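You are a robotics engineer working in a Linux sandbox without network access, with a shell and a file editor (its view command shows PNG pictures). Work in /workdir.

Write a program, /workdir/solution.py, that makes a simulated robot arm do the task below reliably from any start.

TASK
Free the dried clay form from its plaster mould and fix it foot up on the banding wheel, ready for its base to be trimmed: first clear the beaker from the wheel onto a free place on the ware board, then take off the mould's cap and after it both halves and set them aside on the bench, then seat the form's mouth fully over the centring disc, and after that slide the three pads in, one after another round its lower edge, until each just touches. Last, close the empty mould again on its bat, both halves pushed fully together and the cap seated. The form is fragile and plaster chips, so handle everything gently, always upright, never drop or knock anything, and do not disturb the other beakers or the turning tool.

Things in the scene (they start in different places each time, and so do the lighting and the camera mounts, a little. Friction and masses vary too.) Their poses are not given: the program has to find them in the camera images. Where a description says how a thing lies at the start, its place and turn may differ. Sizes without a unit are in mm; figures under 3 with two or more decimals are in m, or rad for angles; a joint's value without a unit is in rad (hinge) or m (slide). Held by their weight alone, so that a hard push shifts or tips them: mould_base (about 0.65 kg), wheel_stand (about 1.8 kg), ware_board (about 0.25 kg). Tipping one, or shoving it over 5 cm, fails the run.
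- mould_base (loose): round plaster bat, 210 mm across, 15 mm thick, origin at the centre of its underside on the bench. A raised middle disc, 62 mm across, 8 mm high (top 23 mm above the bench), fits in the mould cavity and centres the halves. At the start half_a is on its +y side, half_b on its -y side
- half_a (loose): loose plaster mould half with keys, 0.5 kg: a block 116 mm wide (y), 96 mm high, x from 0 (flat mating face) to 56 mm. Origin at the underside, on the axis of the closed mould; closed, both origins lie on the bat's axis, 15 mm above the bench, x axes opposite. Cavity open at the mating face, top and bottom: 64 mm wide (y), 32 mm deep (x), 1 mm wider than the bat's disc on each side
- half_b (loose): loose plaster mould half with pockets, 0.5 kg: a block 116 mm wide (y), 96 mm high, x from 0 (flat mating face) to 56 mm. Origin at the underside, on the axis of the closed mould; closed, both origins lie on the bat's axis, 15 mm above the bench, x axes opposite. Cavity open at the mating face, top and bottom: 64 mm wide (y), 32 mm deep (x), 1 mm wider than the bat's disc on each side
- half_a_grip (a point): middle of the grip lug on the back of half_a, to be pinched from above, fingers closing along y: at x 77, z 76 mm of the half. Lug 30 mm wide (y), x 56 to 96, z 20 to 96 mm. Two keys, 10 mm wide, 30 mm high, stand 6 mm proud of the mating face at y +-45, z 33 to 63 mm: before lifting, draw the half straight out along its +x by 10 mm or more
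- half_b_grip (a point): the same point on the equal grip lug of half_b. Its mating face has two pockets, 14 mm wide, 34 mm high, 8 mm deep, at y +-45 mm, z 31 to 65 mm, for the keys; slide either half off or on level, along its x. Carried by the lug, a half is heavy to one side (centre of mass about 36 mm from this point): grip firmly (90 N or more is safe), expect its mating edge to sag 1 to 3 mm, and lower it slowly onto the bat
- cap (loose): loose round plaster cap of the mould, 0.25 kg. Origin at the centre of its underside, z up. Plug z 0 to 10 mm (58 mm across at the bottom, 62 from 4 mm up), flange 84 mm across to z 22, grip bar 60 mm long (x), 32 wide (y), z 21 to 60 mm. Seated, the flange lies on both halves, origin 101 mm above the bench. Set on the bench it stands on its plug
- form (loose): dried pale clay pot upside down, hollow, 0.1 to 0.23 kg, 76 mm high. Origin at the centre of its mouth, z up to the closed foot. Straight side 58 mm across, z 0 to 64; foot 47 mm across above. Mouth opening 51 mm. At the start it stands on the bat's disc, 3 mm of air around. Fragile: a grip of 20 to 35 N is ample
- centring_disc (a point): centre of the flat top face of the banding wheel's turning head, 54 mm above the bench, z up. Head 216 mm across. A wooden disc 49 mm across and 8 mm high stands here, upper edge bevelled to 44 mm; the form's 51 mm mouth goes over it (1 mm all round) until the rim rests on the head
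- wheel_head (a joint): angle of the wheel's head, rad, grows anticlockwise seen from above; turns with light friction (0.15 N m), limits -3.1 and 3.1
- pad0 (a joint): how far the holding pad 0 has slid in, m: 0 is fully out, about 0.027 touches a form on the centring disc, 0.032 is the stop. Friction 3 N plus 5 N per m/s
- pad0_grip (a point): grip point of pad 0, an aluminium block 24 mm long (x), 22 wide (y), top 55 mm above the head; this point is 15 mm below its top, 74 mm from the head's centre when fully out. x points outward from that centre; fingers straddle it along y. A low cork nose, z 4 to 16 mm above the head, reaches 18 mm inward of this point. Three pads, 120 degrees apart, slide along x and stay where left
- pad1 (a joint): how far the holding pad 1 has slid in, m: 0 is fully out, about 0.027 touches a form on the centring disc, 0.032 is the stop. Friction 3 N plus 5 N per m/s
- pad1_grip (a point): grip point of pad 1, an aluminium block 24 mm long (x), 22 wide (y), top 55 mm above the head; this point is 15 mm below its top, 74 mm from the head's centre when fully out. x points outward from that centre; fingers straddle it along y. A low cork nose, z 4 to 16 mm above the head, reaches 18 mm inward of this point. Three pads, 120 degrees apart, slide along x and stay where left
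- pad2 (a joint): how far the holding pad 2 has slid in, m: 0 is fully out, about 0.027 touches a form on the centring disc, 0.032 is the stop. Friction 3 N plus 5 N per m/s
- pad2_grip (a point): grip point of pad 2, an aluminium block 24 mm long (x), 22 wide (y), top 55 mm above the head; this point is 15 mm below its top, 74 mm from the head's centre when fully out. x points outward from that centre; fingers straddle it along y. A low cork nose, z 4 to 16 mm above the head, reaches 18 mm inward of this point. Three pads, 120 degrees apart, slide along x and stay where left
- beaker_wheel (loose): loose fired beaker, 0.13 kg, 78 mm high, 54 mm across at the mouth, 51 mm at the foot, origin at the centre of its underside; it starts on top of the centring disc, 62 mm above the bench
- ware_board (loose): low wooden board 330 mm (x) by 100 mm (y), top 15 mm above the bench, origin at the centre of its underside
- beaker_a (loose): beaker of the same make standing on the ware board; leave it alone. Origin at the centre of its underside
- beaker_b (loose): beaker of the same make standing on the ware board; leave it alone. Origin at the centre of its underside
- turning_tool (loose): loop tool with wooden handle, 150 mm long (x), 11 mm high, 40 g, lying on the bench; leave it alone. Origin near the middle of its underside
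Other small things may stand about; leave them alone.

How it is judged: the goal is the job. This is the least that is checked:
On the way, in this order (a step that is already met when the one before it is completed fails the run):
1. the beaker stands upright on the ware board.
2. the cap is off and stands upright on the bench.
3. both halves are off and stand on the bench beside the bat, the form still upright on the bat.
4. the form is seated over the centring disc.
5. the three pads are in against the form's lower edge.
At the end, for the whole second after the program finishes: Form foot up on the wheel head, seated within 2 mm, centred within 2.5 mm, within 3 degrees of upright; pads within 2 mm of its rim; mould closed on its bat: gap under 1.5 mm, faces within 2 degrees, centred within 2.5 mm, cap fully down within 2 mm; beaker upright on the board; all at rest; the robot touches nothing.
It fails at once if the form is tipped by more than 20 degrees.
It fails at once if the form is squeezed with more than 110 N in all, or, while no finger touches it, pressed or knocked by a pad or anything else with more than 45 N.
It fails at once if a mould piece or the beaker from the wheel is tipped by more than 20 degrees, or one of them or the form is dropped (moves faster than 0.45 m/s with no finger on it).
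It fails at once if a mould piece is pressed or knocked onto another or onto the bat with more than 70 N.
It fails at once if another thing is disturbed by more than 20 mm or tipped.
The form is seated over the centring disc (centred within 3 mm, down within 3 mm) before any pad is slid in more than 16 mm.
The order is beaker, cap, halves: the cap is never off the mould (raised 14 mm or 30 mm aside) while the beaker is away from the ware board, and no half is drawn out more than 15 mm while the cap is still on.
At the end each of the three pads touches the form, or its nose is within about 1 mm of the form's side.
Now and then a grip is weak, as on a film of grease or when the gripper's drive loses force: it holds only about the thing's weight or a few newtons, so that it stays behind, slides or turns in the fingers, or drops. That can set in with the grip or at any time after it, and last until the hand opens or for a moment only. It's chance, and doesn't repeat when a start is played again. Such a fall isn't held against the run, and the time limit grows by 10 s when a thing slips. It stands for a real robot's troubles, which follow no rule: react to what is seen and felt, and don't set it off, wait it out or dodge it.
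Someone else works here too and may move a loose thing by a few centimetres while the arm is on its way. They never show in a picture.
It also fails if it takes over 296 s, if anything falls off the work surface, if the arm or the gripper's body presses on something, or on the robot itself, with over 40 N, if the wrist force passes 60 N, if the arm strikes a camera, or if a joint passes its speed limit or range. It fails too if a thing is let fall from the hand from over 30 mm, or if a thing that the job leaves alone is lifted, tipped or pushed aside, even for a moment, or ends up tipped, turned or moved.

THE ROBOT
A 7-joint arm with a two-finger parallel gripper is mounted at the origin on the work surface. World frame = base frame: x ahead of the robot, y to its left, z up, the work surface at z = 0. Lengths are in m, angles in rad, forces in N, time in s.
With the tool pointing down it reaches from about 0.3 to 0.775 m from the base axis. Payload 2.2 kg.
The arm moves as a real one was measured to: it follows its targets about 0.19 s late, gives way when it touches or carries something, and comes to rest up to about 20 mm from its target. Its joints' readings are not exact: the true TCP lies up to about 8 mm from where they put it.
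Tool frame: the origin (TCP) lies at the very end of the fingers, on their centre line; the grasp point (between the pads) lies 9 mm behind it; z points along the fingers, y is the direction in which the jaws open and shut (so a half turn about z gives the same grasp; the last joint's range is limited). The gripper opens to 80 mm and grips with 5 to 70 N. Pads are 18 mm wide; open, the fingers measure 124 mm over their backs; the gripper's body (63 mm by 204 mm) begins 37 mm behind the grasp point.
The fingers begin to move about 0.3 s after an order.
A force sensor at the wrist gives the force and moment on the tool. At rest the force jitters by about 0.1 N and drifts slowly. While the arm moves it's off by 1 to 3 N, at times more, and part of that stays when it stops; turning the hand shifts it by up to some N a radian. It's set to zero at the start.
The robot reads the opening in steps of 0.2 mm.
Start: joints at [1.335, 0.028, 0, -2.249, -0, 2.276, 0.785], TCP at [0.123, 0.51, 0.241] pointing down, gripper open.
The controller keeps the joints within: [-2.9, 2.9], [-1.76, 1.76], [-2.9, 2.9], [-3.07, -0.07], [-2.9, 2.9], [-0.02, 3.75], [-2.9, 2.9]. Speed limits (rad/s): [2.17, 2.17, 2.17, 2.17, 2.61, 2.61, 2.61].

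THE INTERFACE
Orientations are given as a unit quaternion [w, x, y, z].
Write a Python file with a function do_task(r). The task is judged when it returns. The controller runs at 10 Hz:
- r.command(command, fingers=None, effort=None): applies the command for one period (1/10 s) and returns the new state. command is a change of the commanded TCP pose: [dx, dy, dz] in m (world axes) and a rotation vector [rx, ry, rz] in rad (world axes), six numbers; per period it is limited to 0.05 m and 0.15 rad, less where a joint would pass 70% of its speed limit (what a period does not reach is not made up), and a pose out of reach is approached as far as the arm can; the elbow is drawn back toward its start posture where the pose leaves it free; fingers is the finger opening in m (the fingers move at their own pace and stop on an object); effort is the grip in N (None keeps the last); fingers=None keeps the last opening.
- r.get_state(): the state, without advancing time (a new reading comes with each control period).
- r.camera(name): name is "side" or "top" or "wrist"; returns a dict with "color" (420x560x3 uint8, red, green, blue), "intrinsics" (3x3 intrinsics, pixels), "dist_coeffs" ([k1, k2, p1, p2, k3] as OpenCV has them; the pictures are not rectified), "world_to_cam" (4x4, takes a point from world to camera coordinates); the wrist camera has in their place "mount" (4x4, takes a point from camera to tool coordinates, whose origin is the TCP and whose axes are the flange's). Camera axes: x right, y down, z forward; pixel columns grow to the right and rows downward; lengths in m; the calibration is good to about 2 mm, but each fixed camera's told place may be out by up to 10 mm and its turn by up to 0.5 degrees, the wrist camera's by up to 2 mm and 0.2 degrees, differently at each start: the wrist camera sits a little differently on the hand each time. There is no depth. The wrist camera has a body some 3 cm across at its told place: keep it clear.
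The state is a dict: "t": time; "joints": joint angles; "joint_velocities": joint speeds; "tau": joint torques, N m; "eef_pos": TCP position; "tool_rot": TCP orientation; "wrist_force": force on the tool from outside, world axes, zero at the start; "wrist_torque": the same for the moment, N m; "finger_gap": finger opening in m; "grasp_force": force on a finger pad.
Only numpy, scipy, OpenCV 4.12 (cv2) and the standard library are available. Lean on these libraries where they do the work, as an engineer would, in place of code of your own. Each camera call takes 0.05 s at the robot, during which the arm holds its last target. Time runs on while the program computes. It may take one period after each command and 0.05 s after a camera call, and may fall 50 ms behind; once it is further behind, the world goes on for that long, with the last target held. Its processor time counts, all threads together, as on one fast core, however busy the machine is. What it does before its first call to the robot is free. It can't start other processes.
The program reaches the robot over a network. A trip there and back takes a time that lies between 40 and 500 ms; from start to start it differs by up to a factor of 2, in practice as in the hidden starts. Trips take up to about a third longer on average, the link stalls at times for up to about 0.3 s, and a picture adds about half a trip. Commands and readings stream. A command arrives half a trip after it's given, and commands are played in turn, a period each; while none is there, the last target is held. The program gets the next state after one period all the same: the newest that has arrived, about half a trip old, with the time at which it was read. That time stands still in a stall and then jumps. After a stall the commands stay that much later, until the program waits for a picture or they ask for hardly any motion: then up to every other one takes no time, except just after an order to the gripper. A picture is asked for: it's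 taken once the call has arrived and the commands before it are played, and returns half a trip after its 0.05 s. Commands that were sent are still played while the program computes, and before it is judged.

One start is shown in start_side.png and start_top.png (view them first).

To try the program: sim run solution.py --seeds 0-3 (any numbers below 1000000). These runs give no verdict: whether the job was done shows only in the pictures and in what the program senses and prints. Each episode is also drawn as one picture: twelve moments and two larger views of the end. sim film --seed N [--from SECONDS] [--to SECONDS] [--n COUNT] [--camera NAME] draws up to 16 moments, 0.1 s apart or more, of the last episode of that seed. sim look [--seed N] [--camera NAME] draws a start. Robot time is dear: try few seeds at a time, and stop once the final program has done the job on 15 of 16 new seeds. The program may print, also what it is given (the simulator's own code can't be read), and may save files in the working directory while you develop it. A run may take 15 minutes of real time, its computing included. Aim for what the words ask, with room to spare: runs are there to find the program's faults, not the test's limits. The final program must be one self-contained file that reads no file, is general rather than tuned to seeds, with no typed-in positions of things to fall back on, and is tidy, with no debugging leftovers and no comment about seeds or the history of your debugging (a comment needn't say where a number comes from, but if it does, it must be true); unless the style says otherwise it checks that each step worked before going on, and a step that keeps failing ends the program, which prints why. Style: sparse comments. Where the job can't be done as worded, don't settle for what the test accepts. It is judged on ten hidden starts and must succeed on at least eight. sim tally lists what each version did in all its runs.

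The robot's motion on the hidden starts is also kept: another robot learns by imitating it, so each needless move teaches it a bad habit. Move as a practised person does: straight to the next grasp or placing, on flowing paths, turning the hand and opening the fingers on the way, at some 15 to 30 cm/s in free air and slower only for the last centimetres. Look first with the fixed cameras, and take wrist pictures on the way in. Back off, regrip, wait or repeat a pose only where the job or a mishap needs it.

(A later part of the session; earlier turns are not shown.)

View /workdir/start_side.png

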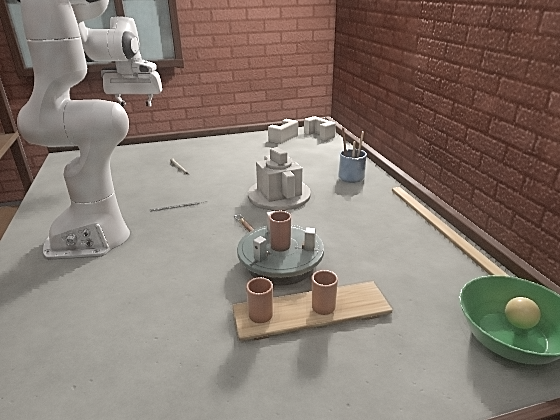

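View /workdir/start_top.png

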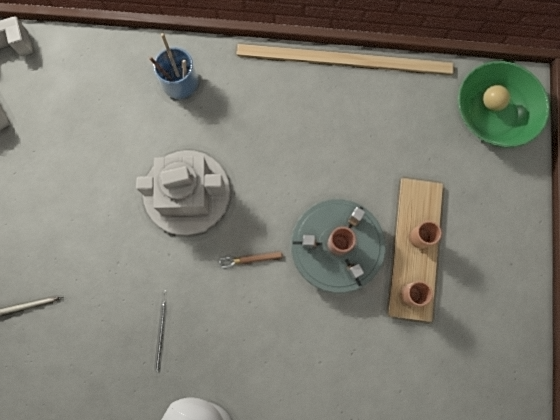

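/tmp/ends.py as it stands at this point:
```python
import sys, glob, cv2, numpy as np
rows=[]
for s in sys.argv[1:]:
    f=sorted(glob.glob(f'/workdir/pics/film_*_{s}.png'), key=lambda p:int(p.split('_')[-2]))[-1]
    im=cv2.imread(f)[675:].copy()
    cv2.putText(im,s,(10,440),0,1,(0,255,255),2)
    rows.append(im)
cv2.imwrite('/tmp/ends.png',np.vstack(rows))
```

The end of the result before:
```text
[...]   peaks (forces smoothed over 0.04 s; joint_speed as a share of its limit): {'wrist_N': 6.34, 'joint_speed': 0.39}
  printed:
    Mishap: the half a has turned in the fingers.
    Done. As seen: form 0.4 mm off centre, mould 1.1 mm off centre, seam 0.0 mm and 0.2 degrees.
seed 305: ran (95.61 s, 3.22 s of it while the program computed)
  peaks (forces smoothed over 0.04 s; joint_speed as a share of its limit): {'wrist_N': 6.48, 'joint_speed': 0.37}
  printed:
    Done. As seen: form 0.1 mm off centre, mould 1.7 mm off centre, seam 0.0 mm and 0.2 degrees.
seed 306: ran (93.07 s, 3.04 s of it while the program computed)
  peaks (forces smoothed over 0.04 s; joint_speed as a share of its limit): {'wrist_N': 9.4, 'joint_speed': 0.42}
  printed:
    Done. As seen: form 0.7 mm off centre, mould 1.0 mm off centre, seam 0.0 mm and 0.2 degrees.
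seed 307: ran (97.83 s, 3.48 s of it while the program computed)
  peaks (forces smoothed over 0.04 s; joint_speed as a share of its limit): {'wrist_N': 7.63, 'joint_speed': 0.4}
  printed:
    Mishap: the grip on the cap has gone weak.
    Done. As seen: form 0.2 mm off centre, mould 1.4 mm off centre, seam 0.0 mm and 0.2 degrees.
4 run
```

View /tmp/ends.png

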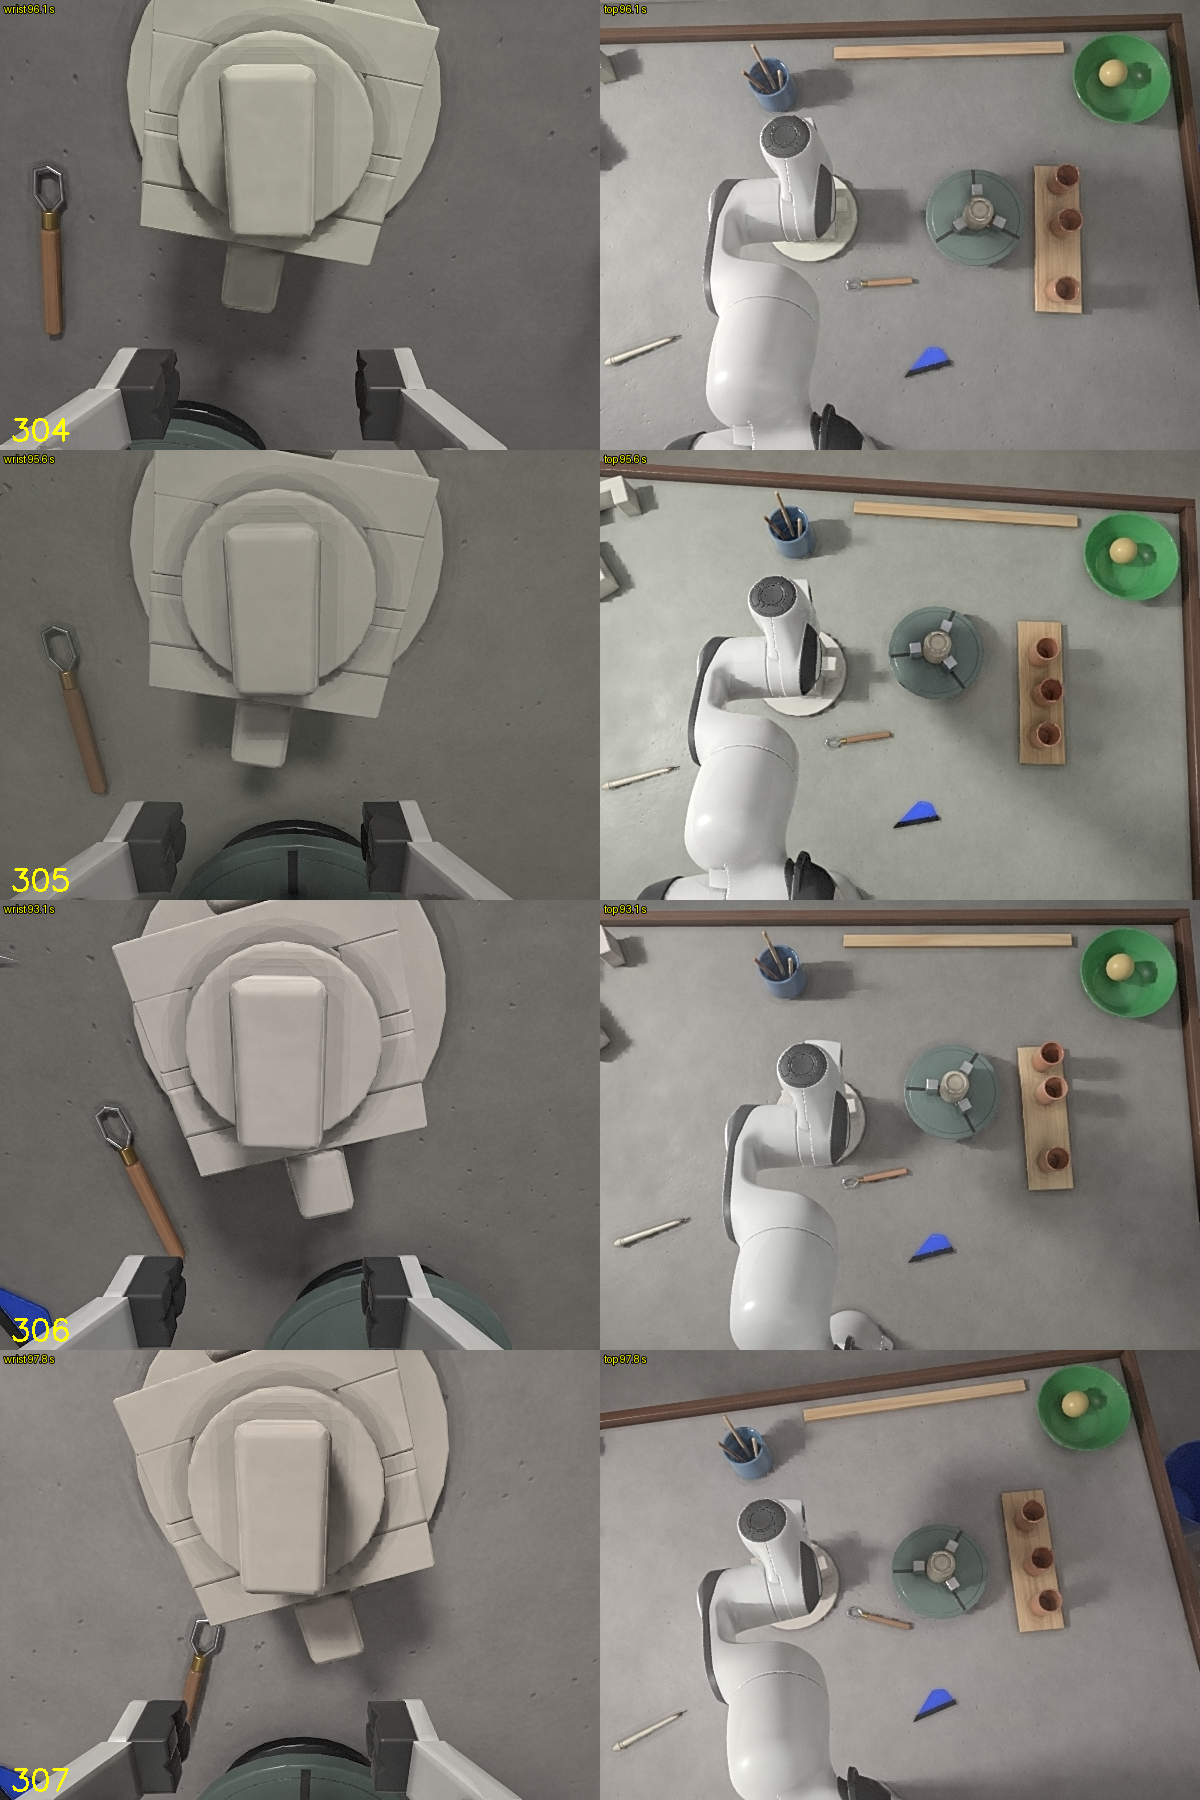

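```bash
cd /workdir && sim run solution.py --seeds 308-311 2>&1 | grep -v drawn; python3 /tmp/ends.py 308 309 310 311
```

View /tmp/ends.png

```text
seed 308: ran (94.52 s, 3.1 s of it while the program computed)
  peaks (forces smoothed over 0.04 s; joint_speed as a share of its limit): {'wrist_N': 5.83, 'joint_speed': 0.41}
  printed:
    Done. As seen: form 0.6 mm off centre, mould 2.1 mm off centre, seam 0.0 mm and 0.6 degrees.
seed 309: ran (99.91 s, 3.39 s of it while the program computed)
  peaks (forces smoothed over 0.04 s; joint_speed as a share of its limit): {'wrist_N': 5.54, 'joint_speed': 0.43}
  printed:
    Mishap: the grip on the cap has gone weak.
    Done. As seen: form 0.6 mm off centre, mould 1.5 mm off centre, seam 0.0 mm and 0.2 degrees.
seed 310: ran (107.94 s, 3.5 s of it while the program computed)
  peaks (forces smoothed over 0.04 s; joint_speed as a share of its limit): {'wrist_N': 7.41, 'joint_speed': 0.41}
  printed:
    Mishap: the grip on the beaker has gone weak.
    Mishap: the grip on the beaker has gone weak.
    Done. As seen: form 0.4 mm off centre, mould 1.2 mm off centre, seam 0.6 mm and 0.6 degrees.
seed 311: ran (100.03 s, 3.52 s of it while the program computed)
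  peaks (forces smoothed over 0.04 s; joint_speed as a share of its limit): {'wrist_N': 6.52, 'joint_speed': 0.4}
  printed:
    Mishap: the grip on the half b has gone weak.
    Done. As seen: form 0.6 mm off centre, mould 1.1 mm off centre, seam 0.3 mm and 0.6 degrees.
4 run
```

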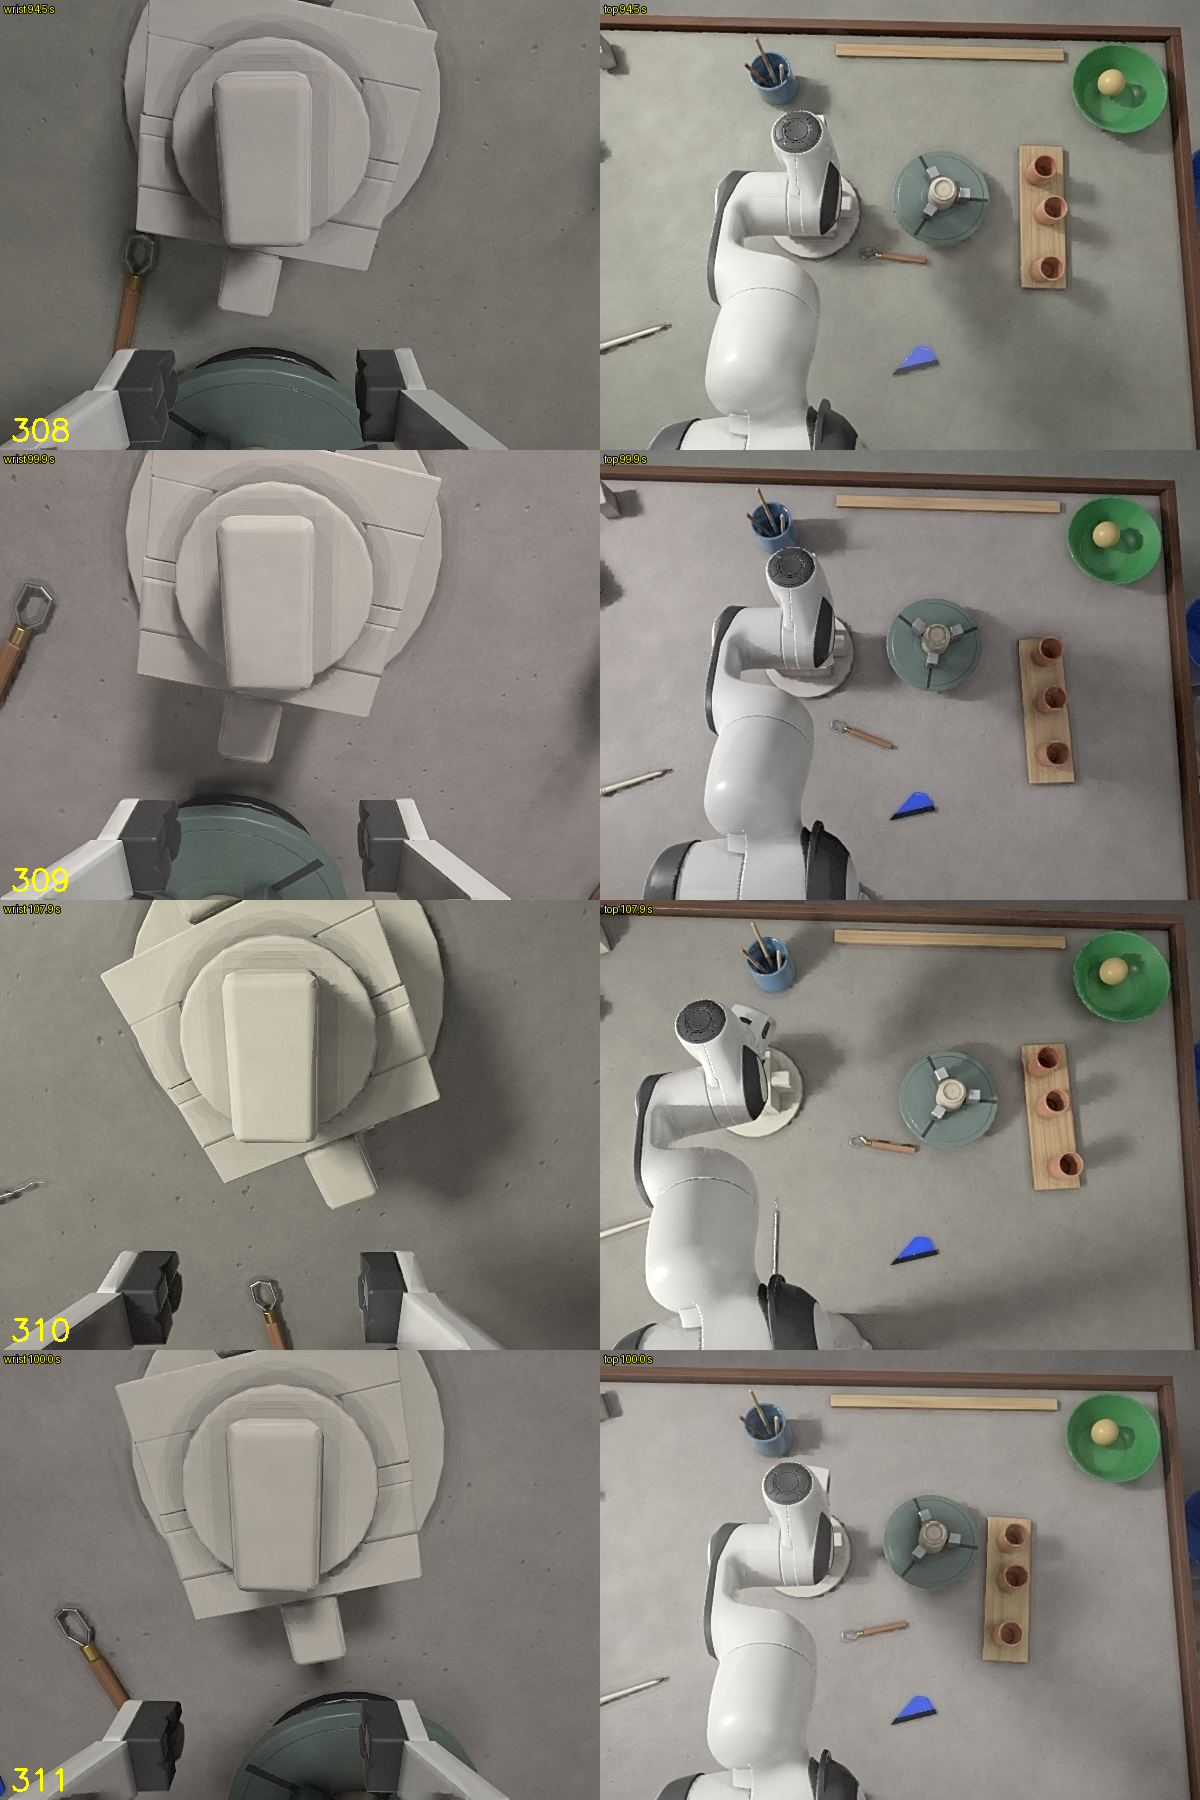

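```bash
cd /workdir && sim run solution.py --seeds 312-315 2>&1 | grep -v drawn; python3 /tmp/ends.py 312 313 314 315; sim tally | tail -7
```

View /tmp/ends.png

```bash
cd /workdir && grep -nE "open\(|pickle|seed|debug|TODO|import " solution.py; grep -n "print(" solution.py; grep -n "#" solution.py | grep -v -- "# ---" | cut -c1-150; cat src/b_scene.py
```

```text
seed 312: ran (132.08 s, 5.47 s of it while the program computed)
  peaks (forces smoothed over 0.04 s; joint_speed as a share of its limit): {'wrist_N': 7.06, 'joint_speed': 0.41}
  printed:
    Mishap: the half b is not seen where it should be.
    Mishap: a half has left its place.
    Mishap: the grip on the half b has gone weak.
    Done. As seen: form 0.1 mm off centre, mould 0.7 mm off centre, seam 0.0 mm and 0.1 degrees.
seed 313: ran (109.07 s, 3.83 s of it while the program computed)
  peaks (forces smoothed over 0.04 s; joint_speed as a share of its limit): {'wrist_N': 5.85, 'joint_speed': 0.38}
  printed:
    Mishap: the grip on the half b has gone weak.
    Mishap: the grip on the form has gone weak.
    Done. As seen: form 1.3 mm off centre, mould 1.0 mm off centre, seam 0.0 mm and 0.3 degrees.
seed 314: ran (91.45 s, 3.07 s of it while the program computed)
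  peaks (forces smoothed over 0.04 s; joint_speed as a share of its limit): {'wrist_N': 6.65, 'joint_speed': 0.39}
  printed:
    Done. As seen: form 0.8 mm off centre, mould 1.1 mm off centre, seam 0.0 mm and 0.1 degrees.
seed 315: ran (101.25 s, 3.45 s of it while the program computed)
  peaks (forces smoothed over 0.04 s; joint_speed as a share of its limit): {'wrist_N': 9.7, 'joint_speed': 0.41}
  printed:
    Mishap: the grip on the cap has gone weak.
    Done. As seen: form 0.2 mm off centre, mould 0.9 mm off centre, seam 0.6 mm and 0.4 degrees.
4 run
version 18, dev/logged.py: 4 runs, on seeds 10,20,100-101; peak wrist force 7 N, highest fall 0 mm, largest shift of a thing to be left alone 0 mm
version 19, dev/logged.py: 6 runs, on seeds 102-105,204,210; peak wrist force 8 N, highest fall 0 mm, largest shift of a thing to be left alone 0 mm
version 20, solution.py: 12 runs, on seeds 200-211; peak wrist force 8 N, highest fall 0 mm, largest shift of a thing to be left alone 0 mm
version 21, dev/logged.py: 1 runs, on seeds 210; peak wrist force 7 N, highest fall 0 mm, largest shift of a thing to be left alone 0 mm
version 22, dev/logged.py: 1 runs, on seeds 209; peak wrist force 6 N, highest fall 0 mm, largest shift of a thing to be left alone 0 mm
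version 23, dev/logged.py: 1 runs, on seeds 207; peak wrist force 6 N, highest fall 0 mm, largest shift of a thing to be left alone 0 mm
version 24, solution.py as it stands: 16 runs, on seeds 300-315; peak wrist force 10 N, highest fall 0 mm, largest shift of a thing to be left alone 0 mm
```

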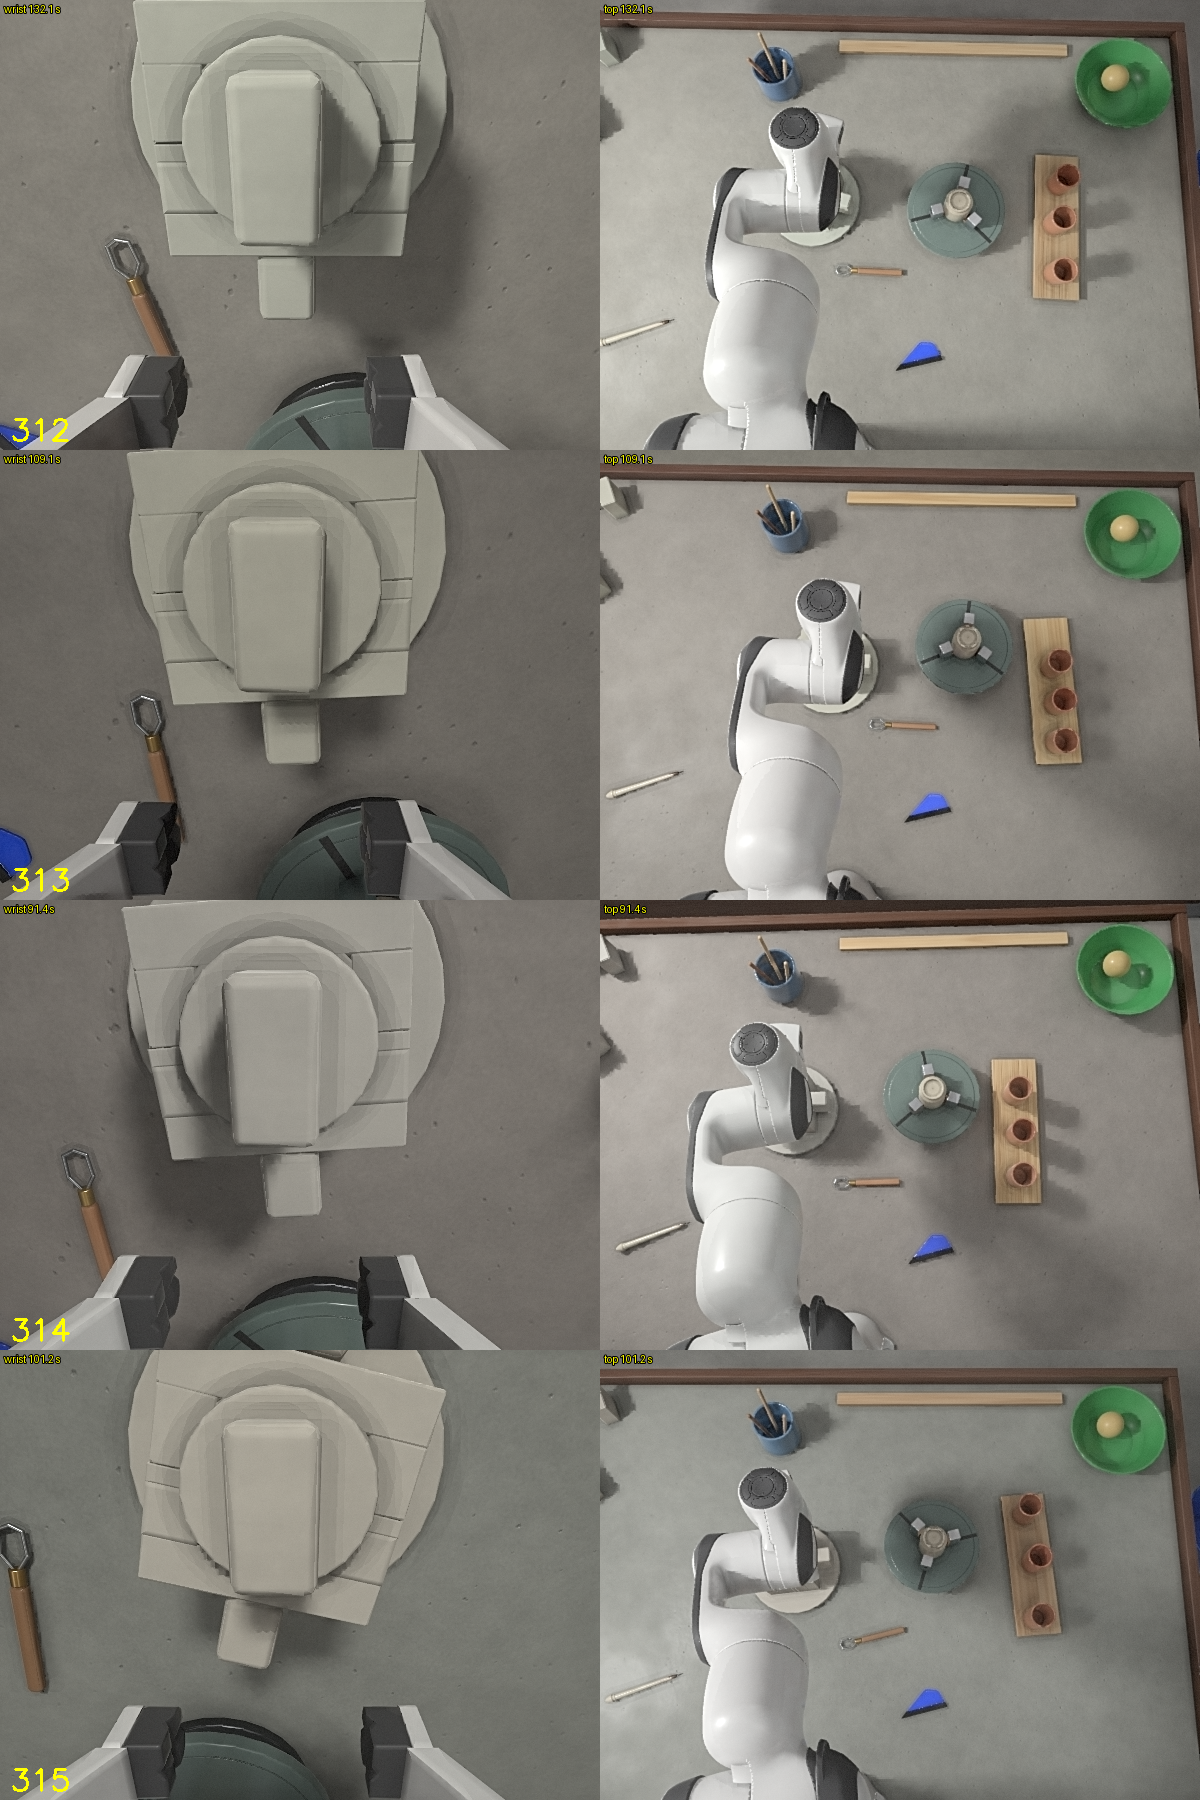

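```text
6:from collections import Counter, deque, namedtuple
7:from itertools import product
9:import cv2
10:import numpy as np
11:from scipy.ndimage import convolve1d, maximum_filter
12:from scipy.optimize import brentq
13:from scipy.spatial.transform import Rotation
1272:            print(f"Mishap: the {thing.name} has shifted in the fingers.")
1321:                print(f"Mishap: {why}.")
1652:        print(f"Done. As seen: form {apart(scene.form.pose, scene.wheel.pose) / MM:.1f} mm off centre, "
1661:        print(f"Stopped: {why}.")
158:# Where the fingertips go and where the weight acts (thing's frame), sizes in m, forces in N.
181:        keep = np.where(rounding[:, 0] > 2 * MM, seen1 != seen2, seen1 | seen2)  # blunt edges show only in outline
539:        sharp = np.sqrt((view.gx ** 2 + view.gy ** 2).mean(2)) > np.where(thin, 4, 15)  # not the edges of shadows
556:FLIP = np.diag([1.0, -1.0, -1.0, 1.0])  # tool frame <-> hand frame, whose z points up
565:# The arm's impedance, joint friction and unbalanced load.
572:SENSOR_ARM = 0.2  # lever of a sideways push at the fingertips, as the wrist sensor has it
604:METRIC = np.array([1, 1, 1, 0.24, 0.24, 0.24])  # weighs turns against distances
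605:FREE, HELD = np.zeros((0, 6)), np.eye(6)  # directions in which contact, not the trim, places the hand
653:        self.misread = np.zeros(3)  # turn from the read to the true hand, in axes that swing with the arm
722:        # The elbow cannot be commanded: it goes as fast as the robot's own pull on it allows.
789:FAST, CARRY, NEAR, TOUCH = 0.28, 0.22, 0.09, 0.016  # m/s
791:WRIST_RANGE = (-1.9, 3.55)  # hand yaw relative to the direction from the base
792:TIP = 0.0088  # from the TCP to the side of the fingertips
795:LEAN = 0.6 * DEG  # backward, so that the second half meets the first at the bottom and settles shut
832:        self.unloaded = None  # the empty hand's readings, while those of the load are being watched
833:        self.skim = 0.0  # how much closer than the hand the load may pass over things
834:        self.lost = set()  # things whose pose is in doubt
835:        self.leaving = []  # legs that free the hand before its next journey
880:        if trials[0][0] < 0.5:  # shadows can mislead the wide search
895:        if sightings[base] == 1 and np.linalg.norm(shift) < 0.028 and abs(yaw) < 4 * DEG:  # else it was moved
926:        if len(view.outline([bat])[0]) < 20:  # from close by, the cap or the form hides it
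931:            halves = []  # the one in the hand shades the other
1051:            # Straight up at first, so that a thing which stays behind is not dragged over.
1221:        # The pads centre the thing and square it to themselves; only its slide and pitch between them remain.
1470:        if self.on_bat(half):  # free it from the keys and the form before it is lifted away
1475:            if away[2] - drawn[2] > 0.025:  # something stands close behind it
1483:        yaw = near + wrap(yaw_of(wheel.pose) - near, np.pi / 3)  # the fingers come down between the pads
1573:        if not capped:  # the cap would fill the picture
1592:        for thing in (scene.bat, *self.standing_on(scene.bat, 0.012)):  # the bat's disc stops it 1 mm past the middle
1595:        if second and self.is_home(half):  # where they met, it has pushed the other half along
1600:        if {a, b} <= set(self.standing_on(self.scene.bat, 0.006)):  # the view from above is surer than the close one


# ---------------------------------------------------------------- the scene

REACH = (0.33, 0.765)
CELL = 2.5 * MM
GRID = np.stack(np.meshgrid(np.arange(0.1, 0.95, CELL), np.arange(-0.75, 0.65, CELL), indexing="ij"), -1)


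def spread(xy=20.0, z=5.0, tilt=0.4, yaw=6.0):
    return np.array([xy * MM, xy * MM, z * MM, tilt * DEG, tilt * DEG, yaw * DEG])


def on_grid(view, picture, z):
    """The picture resampled on the bench grid at height z."""
    pixels = view.pixels(np.dstack([GRID, np.full(GRID.shape[:2], z)]))
    return cv2.remap(picture, pixels.astype(np.float32), None, cv2.INTER_LINEAR)


def disc(diameter):
    return cv2.getStructuringElement(cv2.MORPH_ELLIPSE, (int(diameter / CELL) | 1,) * 2)


class Scene:
    def __init__(self):
        self.wheel = make_wheel()
        self.pads = [make_pad(f"pad {k}") for k in range(3)]
        self.beaker = make_beaker("beaker")
        self.board = Thing("ware board", [Box((-165, 165), (-50, 50), (3, 15))], turn=np.pi)
        self.ware = [make_beaker("beaker on the board") for _ in range(2)]
        self.bat = Thing("bat", [Round(104.7, (3, 14), 1), Round(30.8, (14, 22.5), 1.5)])
        self.halves = [make_half("half a", True), make_half("half b", False)]
        self.cap = Thing("cap", [Round(30.5, (0, 10)), Round(42, (11, 22), 2.5),
                                 Box((-29.5, 29.5), (-15.7, 15.7), (22, 60), 3)],
                         turn=np.pi, grip=Grip(0.0, 0.034, 0.032, 0.056, 45, 2.5, 0.0))
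        self.form = Thing("form", [Round(28.9, (0, 64.3), 0.8), Round(23.5, (60, 76), 1.5)], [ring(19, 76)],
                          grip=Grip(0.0, 0.042, 0.058, 0.08, 28, 1.6, 0.0))
        self.things = [self.wheel, *self.pads, self.beaker, self.board, *self.ware, self.bat,
                       *self.halves, self.cap, self.form]
        self.clutter = np.zeros((0, 3))

    def survey(self, view):
        """Find everything in the top picture."""
        bench = np.median(view.image.reshape(-1, 3), axis=0)
        middle, span = pose(np.mean(REACH)), (0.26, 0.6)
        flat, flat_round = spread(z=0, tilt=0), spread(z=0, tilt=0, yaw=0)

        def tint(thing, radius, z):
            colour = view.colour(apply(thing.pose, ring(radius, z)[:, :3])) / bench
            return colour / colour.mean()

        def require(score, thing):
            if score < 0.3:
                raise Failure(f"the {thing.name} is not found in the top picture")

        self.wheel.pose, self.beaker.pose = middle, middle @ pose(z=0.062)
        head = Thing("head", self.wheel.solids)
        head.pose = middle
        require(view.find([head, self.beaker], span, 0, flat_round, 8,
                          lambda: 1.0 if tint(head, 100, 54)[0] < 0.96 else 0.4), self.wheel)
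        self.wheel.pose = head.pose
        for k, pad in enumerate(self.pads):
            pad.pose = head.pose @ pose(yaw=k * THIRD) @ pose(-3 * MM)
        view.blockers = [self.beaker]
        require(view.find([self.wheel, *self.pads], 0, THIRD / 2, flat), self.wheel)

        view.blockers, mould, trials = [], [self.bat, *self.halves], []
        self.stack_mould(middle @ pose(yaw=np.pi / 2))
        for shift in view.candidates([self.bat], span, 0, 6):
            self.stack_mould(shift @ middle @ pose(yaw=np.pi / 2))
            if apart(self.bat.pose, self.wheel.pose) > 0.19 and np.ptp(tint(self.bat, 90, 15)) < 0.25:
                trials.append((view.find(mould, 5 * MM, np.pi / 2, flat, 2), self.bat.pose))
        score, best = max(trials, key=lambda trial: trial[0], default=(0.0, None))
        require(score, self.bat)
        self.stack_mould(best)
        starts = [self.cap.pose @ pose(yaw=yaw) for yaw in np.radians(np.arange(-90, 90, 6))]
        view.fit_from(self.cap, starts, spread(2, 0, 0), (2, 2))

        wood = view.wood_only()
        warm = cv2.morphologyEx(np.uint8(on_grid(wood, wood.image, 0.015)[..., 0] > 127), cv2.MORPH_CLOSE, disc(0.09))
        warm = cv2.morphologyEx(warm, cv2.MORPH_OPEN, disc(0.05))
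        boxes = [cv2.minAreaRect(c) for c in cv2.findContours(warm, cv2.RETR_EXTERNAL, cv2.CHAIN_APPROX_NONE)[0]]
        require(len(boxes), self.board)
        (j, i), size, angle = min(boxes, key=lambda b: np.abs(np.sort(b[1]) * CELL - (0.1, 0.33)).sum())
        self.board.pose = pose(*GRID[int(i), int(j)], 0, np.pi / 2 * (size[0] > size[1]) - angle * DEG)
        require(wood.find([self.board], 0.04, 0.2, flat), self.board)
        for k, beaker in enumerate(self.ware):
            def plausible():
                x, y, _ = apply(np.linalg.inv(self.board.pose), beaker.pose[:3, 3])
                return abs(x) < 0.165 and abs(y) < 0.05 and (k == 0 or apart(beaker.pose, self.ware[0].pose) > 0.05)
            beaker.pose = self.board.pose @ pose(z=0.015)
            require(view.find([beaker], np.abs(self.board.pose[:2, :2]) @ (0.15, 0.035), 0, flat_round, 8,
                              plausible), beaker)
        self.map_clutter(view, bench)

    def stack_mould(self, T):
        self.bat.pose, self.form.pose, self.cap.pose = T, T @ pose(z=0.023), T @ pose(z=0.101)
        for k, half in enumerate(self.halves):
            half.pose = T @ pose(z=0.015, yaw=k * np.pi)

    def map_clutter(self, view, bench):
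        """Points on whatever else lies on the bench; broad coloured things count as tall."""
        colours = cv2.GaussianBlur(view.image, (0, 0), 1.0) / bench + 0.05
        coloured = np.ptp(colours, axis=2) > 0.25 * colours.mean(2)
        grey = cv2.cvtColor(view.image, cv2.COLOR_RGB2GRAY)
        thin = cv2.absdiff(grey, cv2.medianBlur(grey, 11)) > 12
        sharp = np.sqrt((view.gx ** 2 + view.gy ** 2).mean(2)) > np.where(thin, 4, 15)  # not the edges of shadows
        known = np.zeros(sharp.shape, np.uint8)
        for thing in self.things:
            cv2.fillConvexPoly(known, cv2.convexHull(np.int32(view.pixels(apply(thing.pose, thing.hull)))), 1)
        unknown = cv2.dilate(known, disc(0.025)) == 0
        busy = on_grid(view, np.uint8((coloured | sharp) & unknown) * 255, 0.0) > 100
        _, labels, stats, _ = cv2.connectedComponentsWithStats(np.uint8(busy))
        busy &= stats[labels, cv2.CC_STAT_AREA] > 10
        broad = on_grid(view, np.uint8(coloured & unknown), 0.0)
        broad = cv2.dilate(cv2.morphologyEx(broad, cv2.MORPH_OPEN, disc(0.04)), disc(0.03)) > 0
        busy = cv2.dilate(np.uint8(busy), disc(3 * CELL))[::3, ::3] > 0
        self.clutter = np.column_stack([GRID[::3, ::3][busy], np.where(broad[::3, ::3][busy], 0.17, 0.02)])
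```

```bash
cd /workdir && sim film --seed 312 --from 72 --to 102 --n 16 --camera wrist; sim film --seed 312 --from 102 --to 132 --n 16 --camera wrist
```

```text
picture: /workdir/pics/part_7_312.png
picture: /workdir/pics/part_8_312.png
```

View /workdir/pics/part_7_312.png

View /workdir/pics/part_8_312.png

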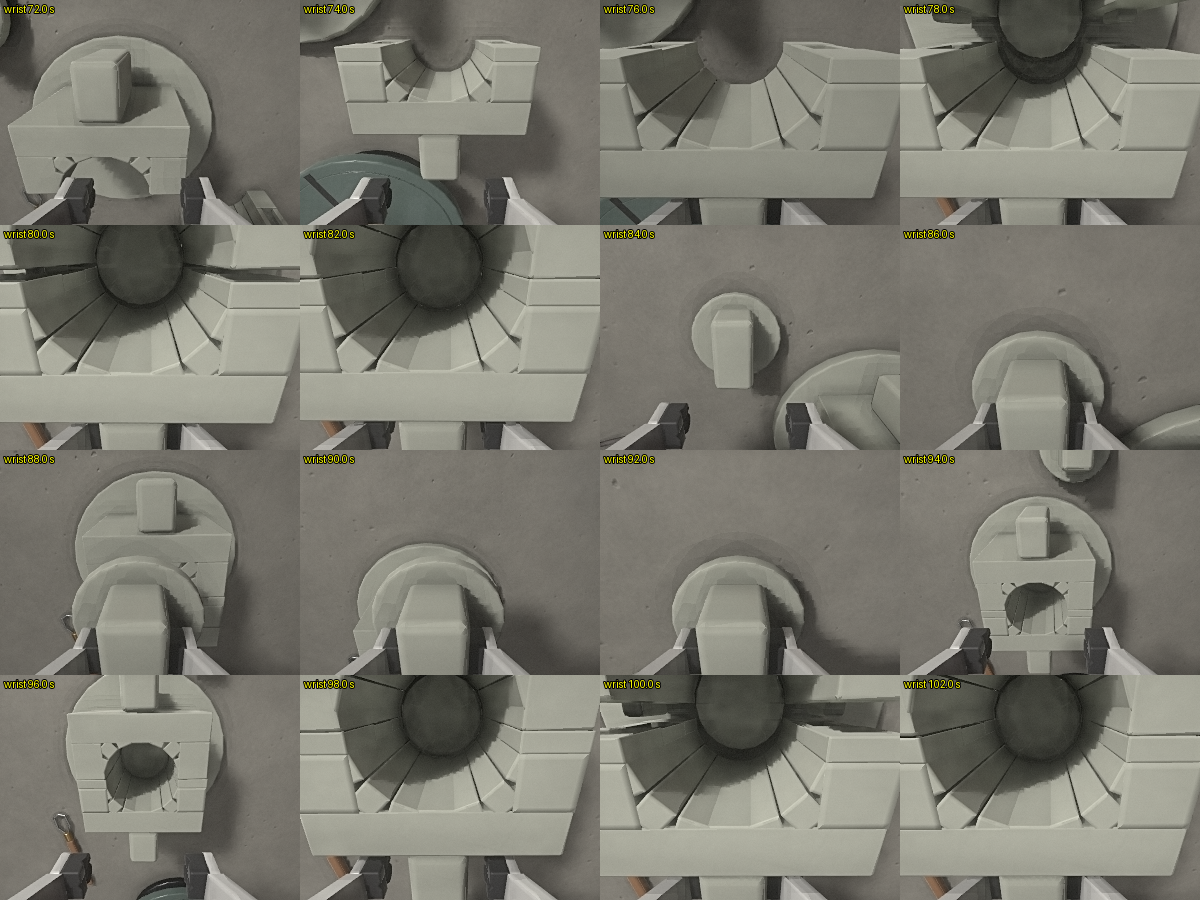

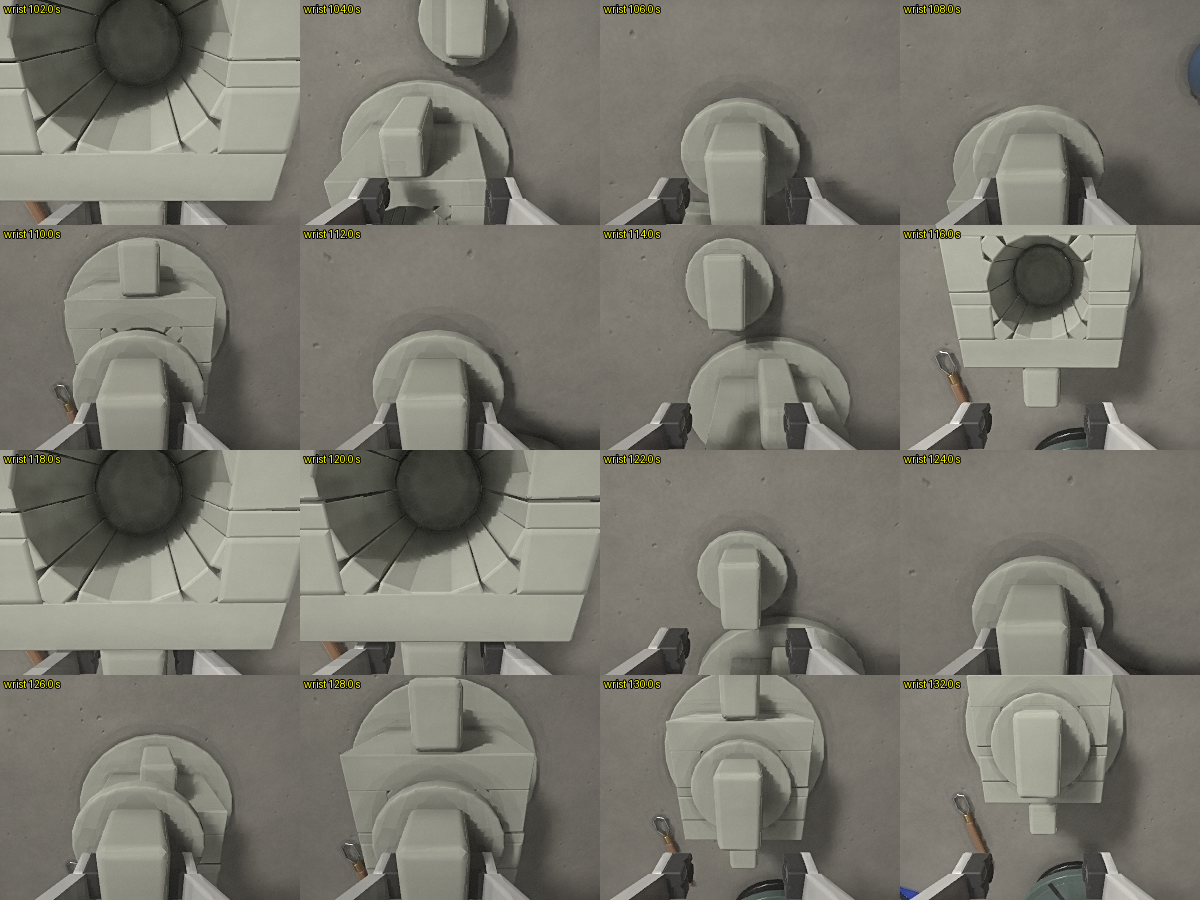

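```bash
cd /workdir && sim film --seed 312 --from 119.8 --to 120.1 --n 4 --camera wrist; python3 - <<'E'
import cv2,glob,numpy as np
f=sorted(glob.glob('/workdir/pics/part_*_312.png'),key=lambda p:int(p.split('_')[-2]))[-1]
a=cv2.imread(f);print(f,a.shape)
e=cv2.imread(sorted(glob.glob('/workdir/pics/film_*_312.png'))[-1])[675:,:600]
c=cv2.resize(e[100:240,130:450],None,fx=4,fy=4,interpolation=cv2.INTER_CUBIC)
a=cv2.resize(a,(1280,int(a.shape[0]*1280/a.shape[1])))
cv2.imwrite('/tmp/m.png',np.vstack([a,c]))
g=e.mean(2)
for name,sl in (('left',slice(158,176)),('right',slice(388,408))):
    p=g[134:170,sl].mean(1);b=np.median(p);print(name,np.round(np.clip(1-p/b,0,1),2))
E
```

View /tmp/m.png

```text
picture: /workdir/pics/part_9_312.png
/workdir/pics/part_9_312.png (900, 1200, 3)
left [0.   0.   0.01 0.01 0.   0.   0.   0.17 0.63 0.76 0.06 0.   0.   0.01
 0.01 0.01 0.01 0.   0.   0.   0.   0.   0.   0.   0.   0.   0.   0.2
 0.04 0.   0.   0.   0.   0.   0.   0.  ]
right [0.   0.   0.   0.   0.   0.14 0.34 0.48 0.4  0.28 0.   0.   0.   0.
 0.01 0.01 0.01 0.   0.01 0.01 0.01 0.   0.   0.   0.   0.   0.02 0.31
 0.   0.   0.   0.   0.   0.01 0.01 0.  ]
```

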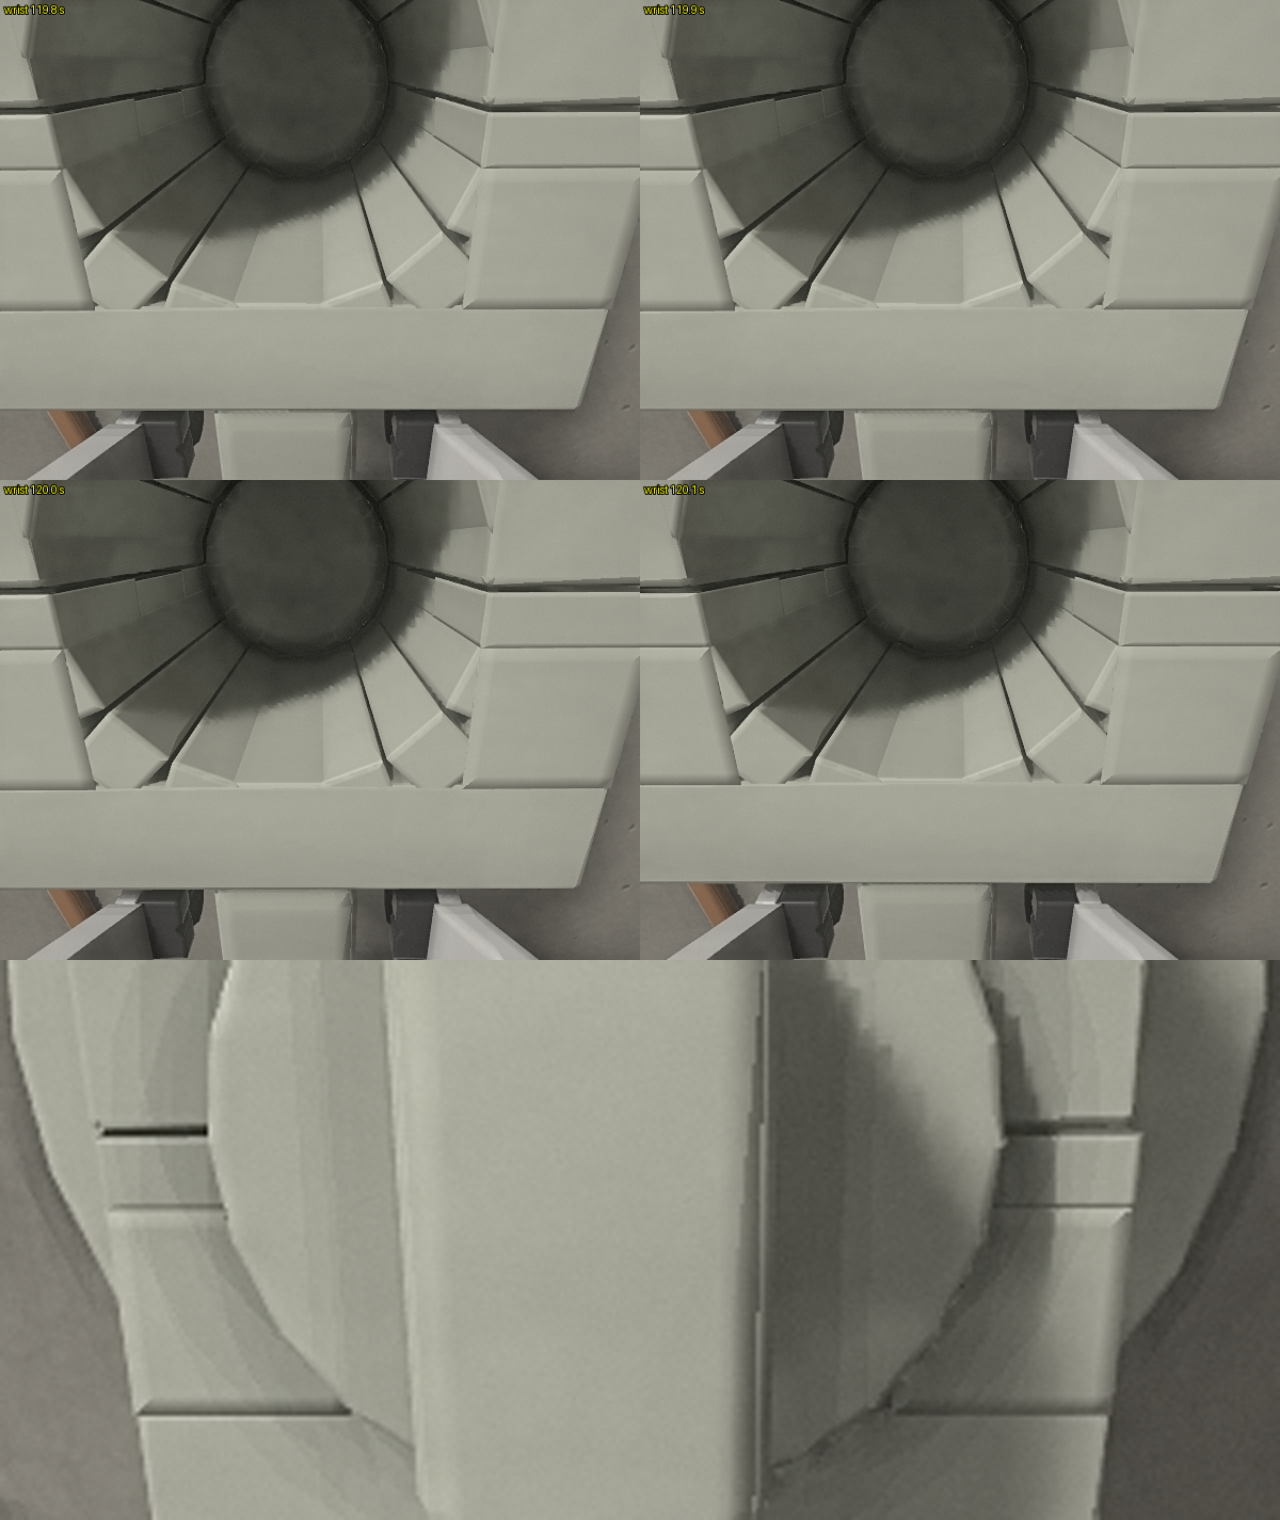

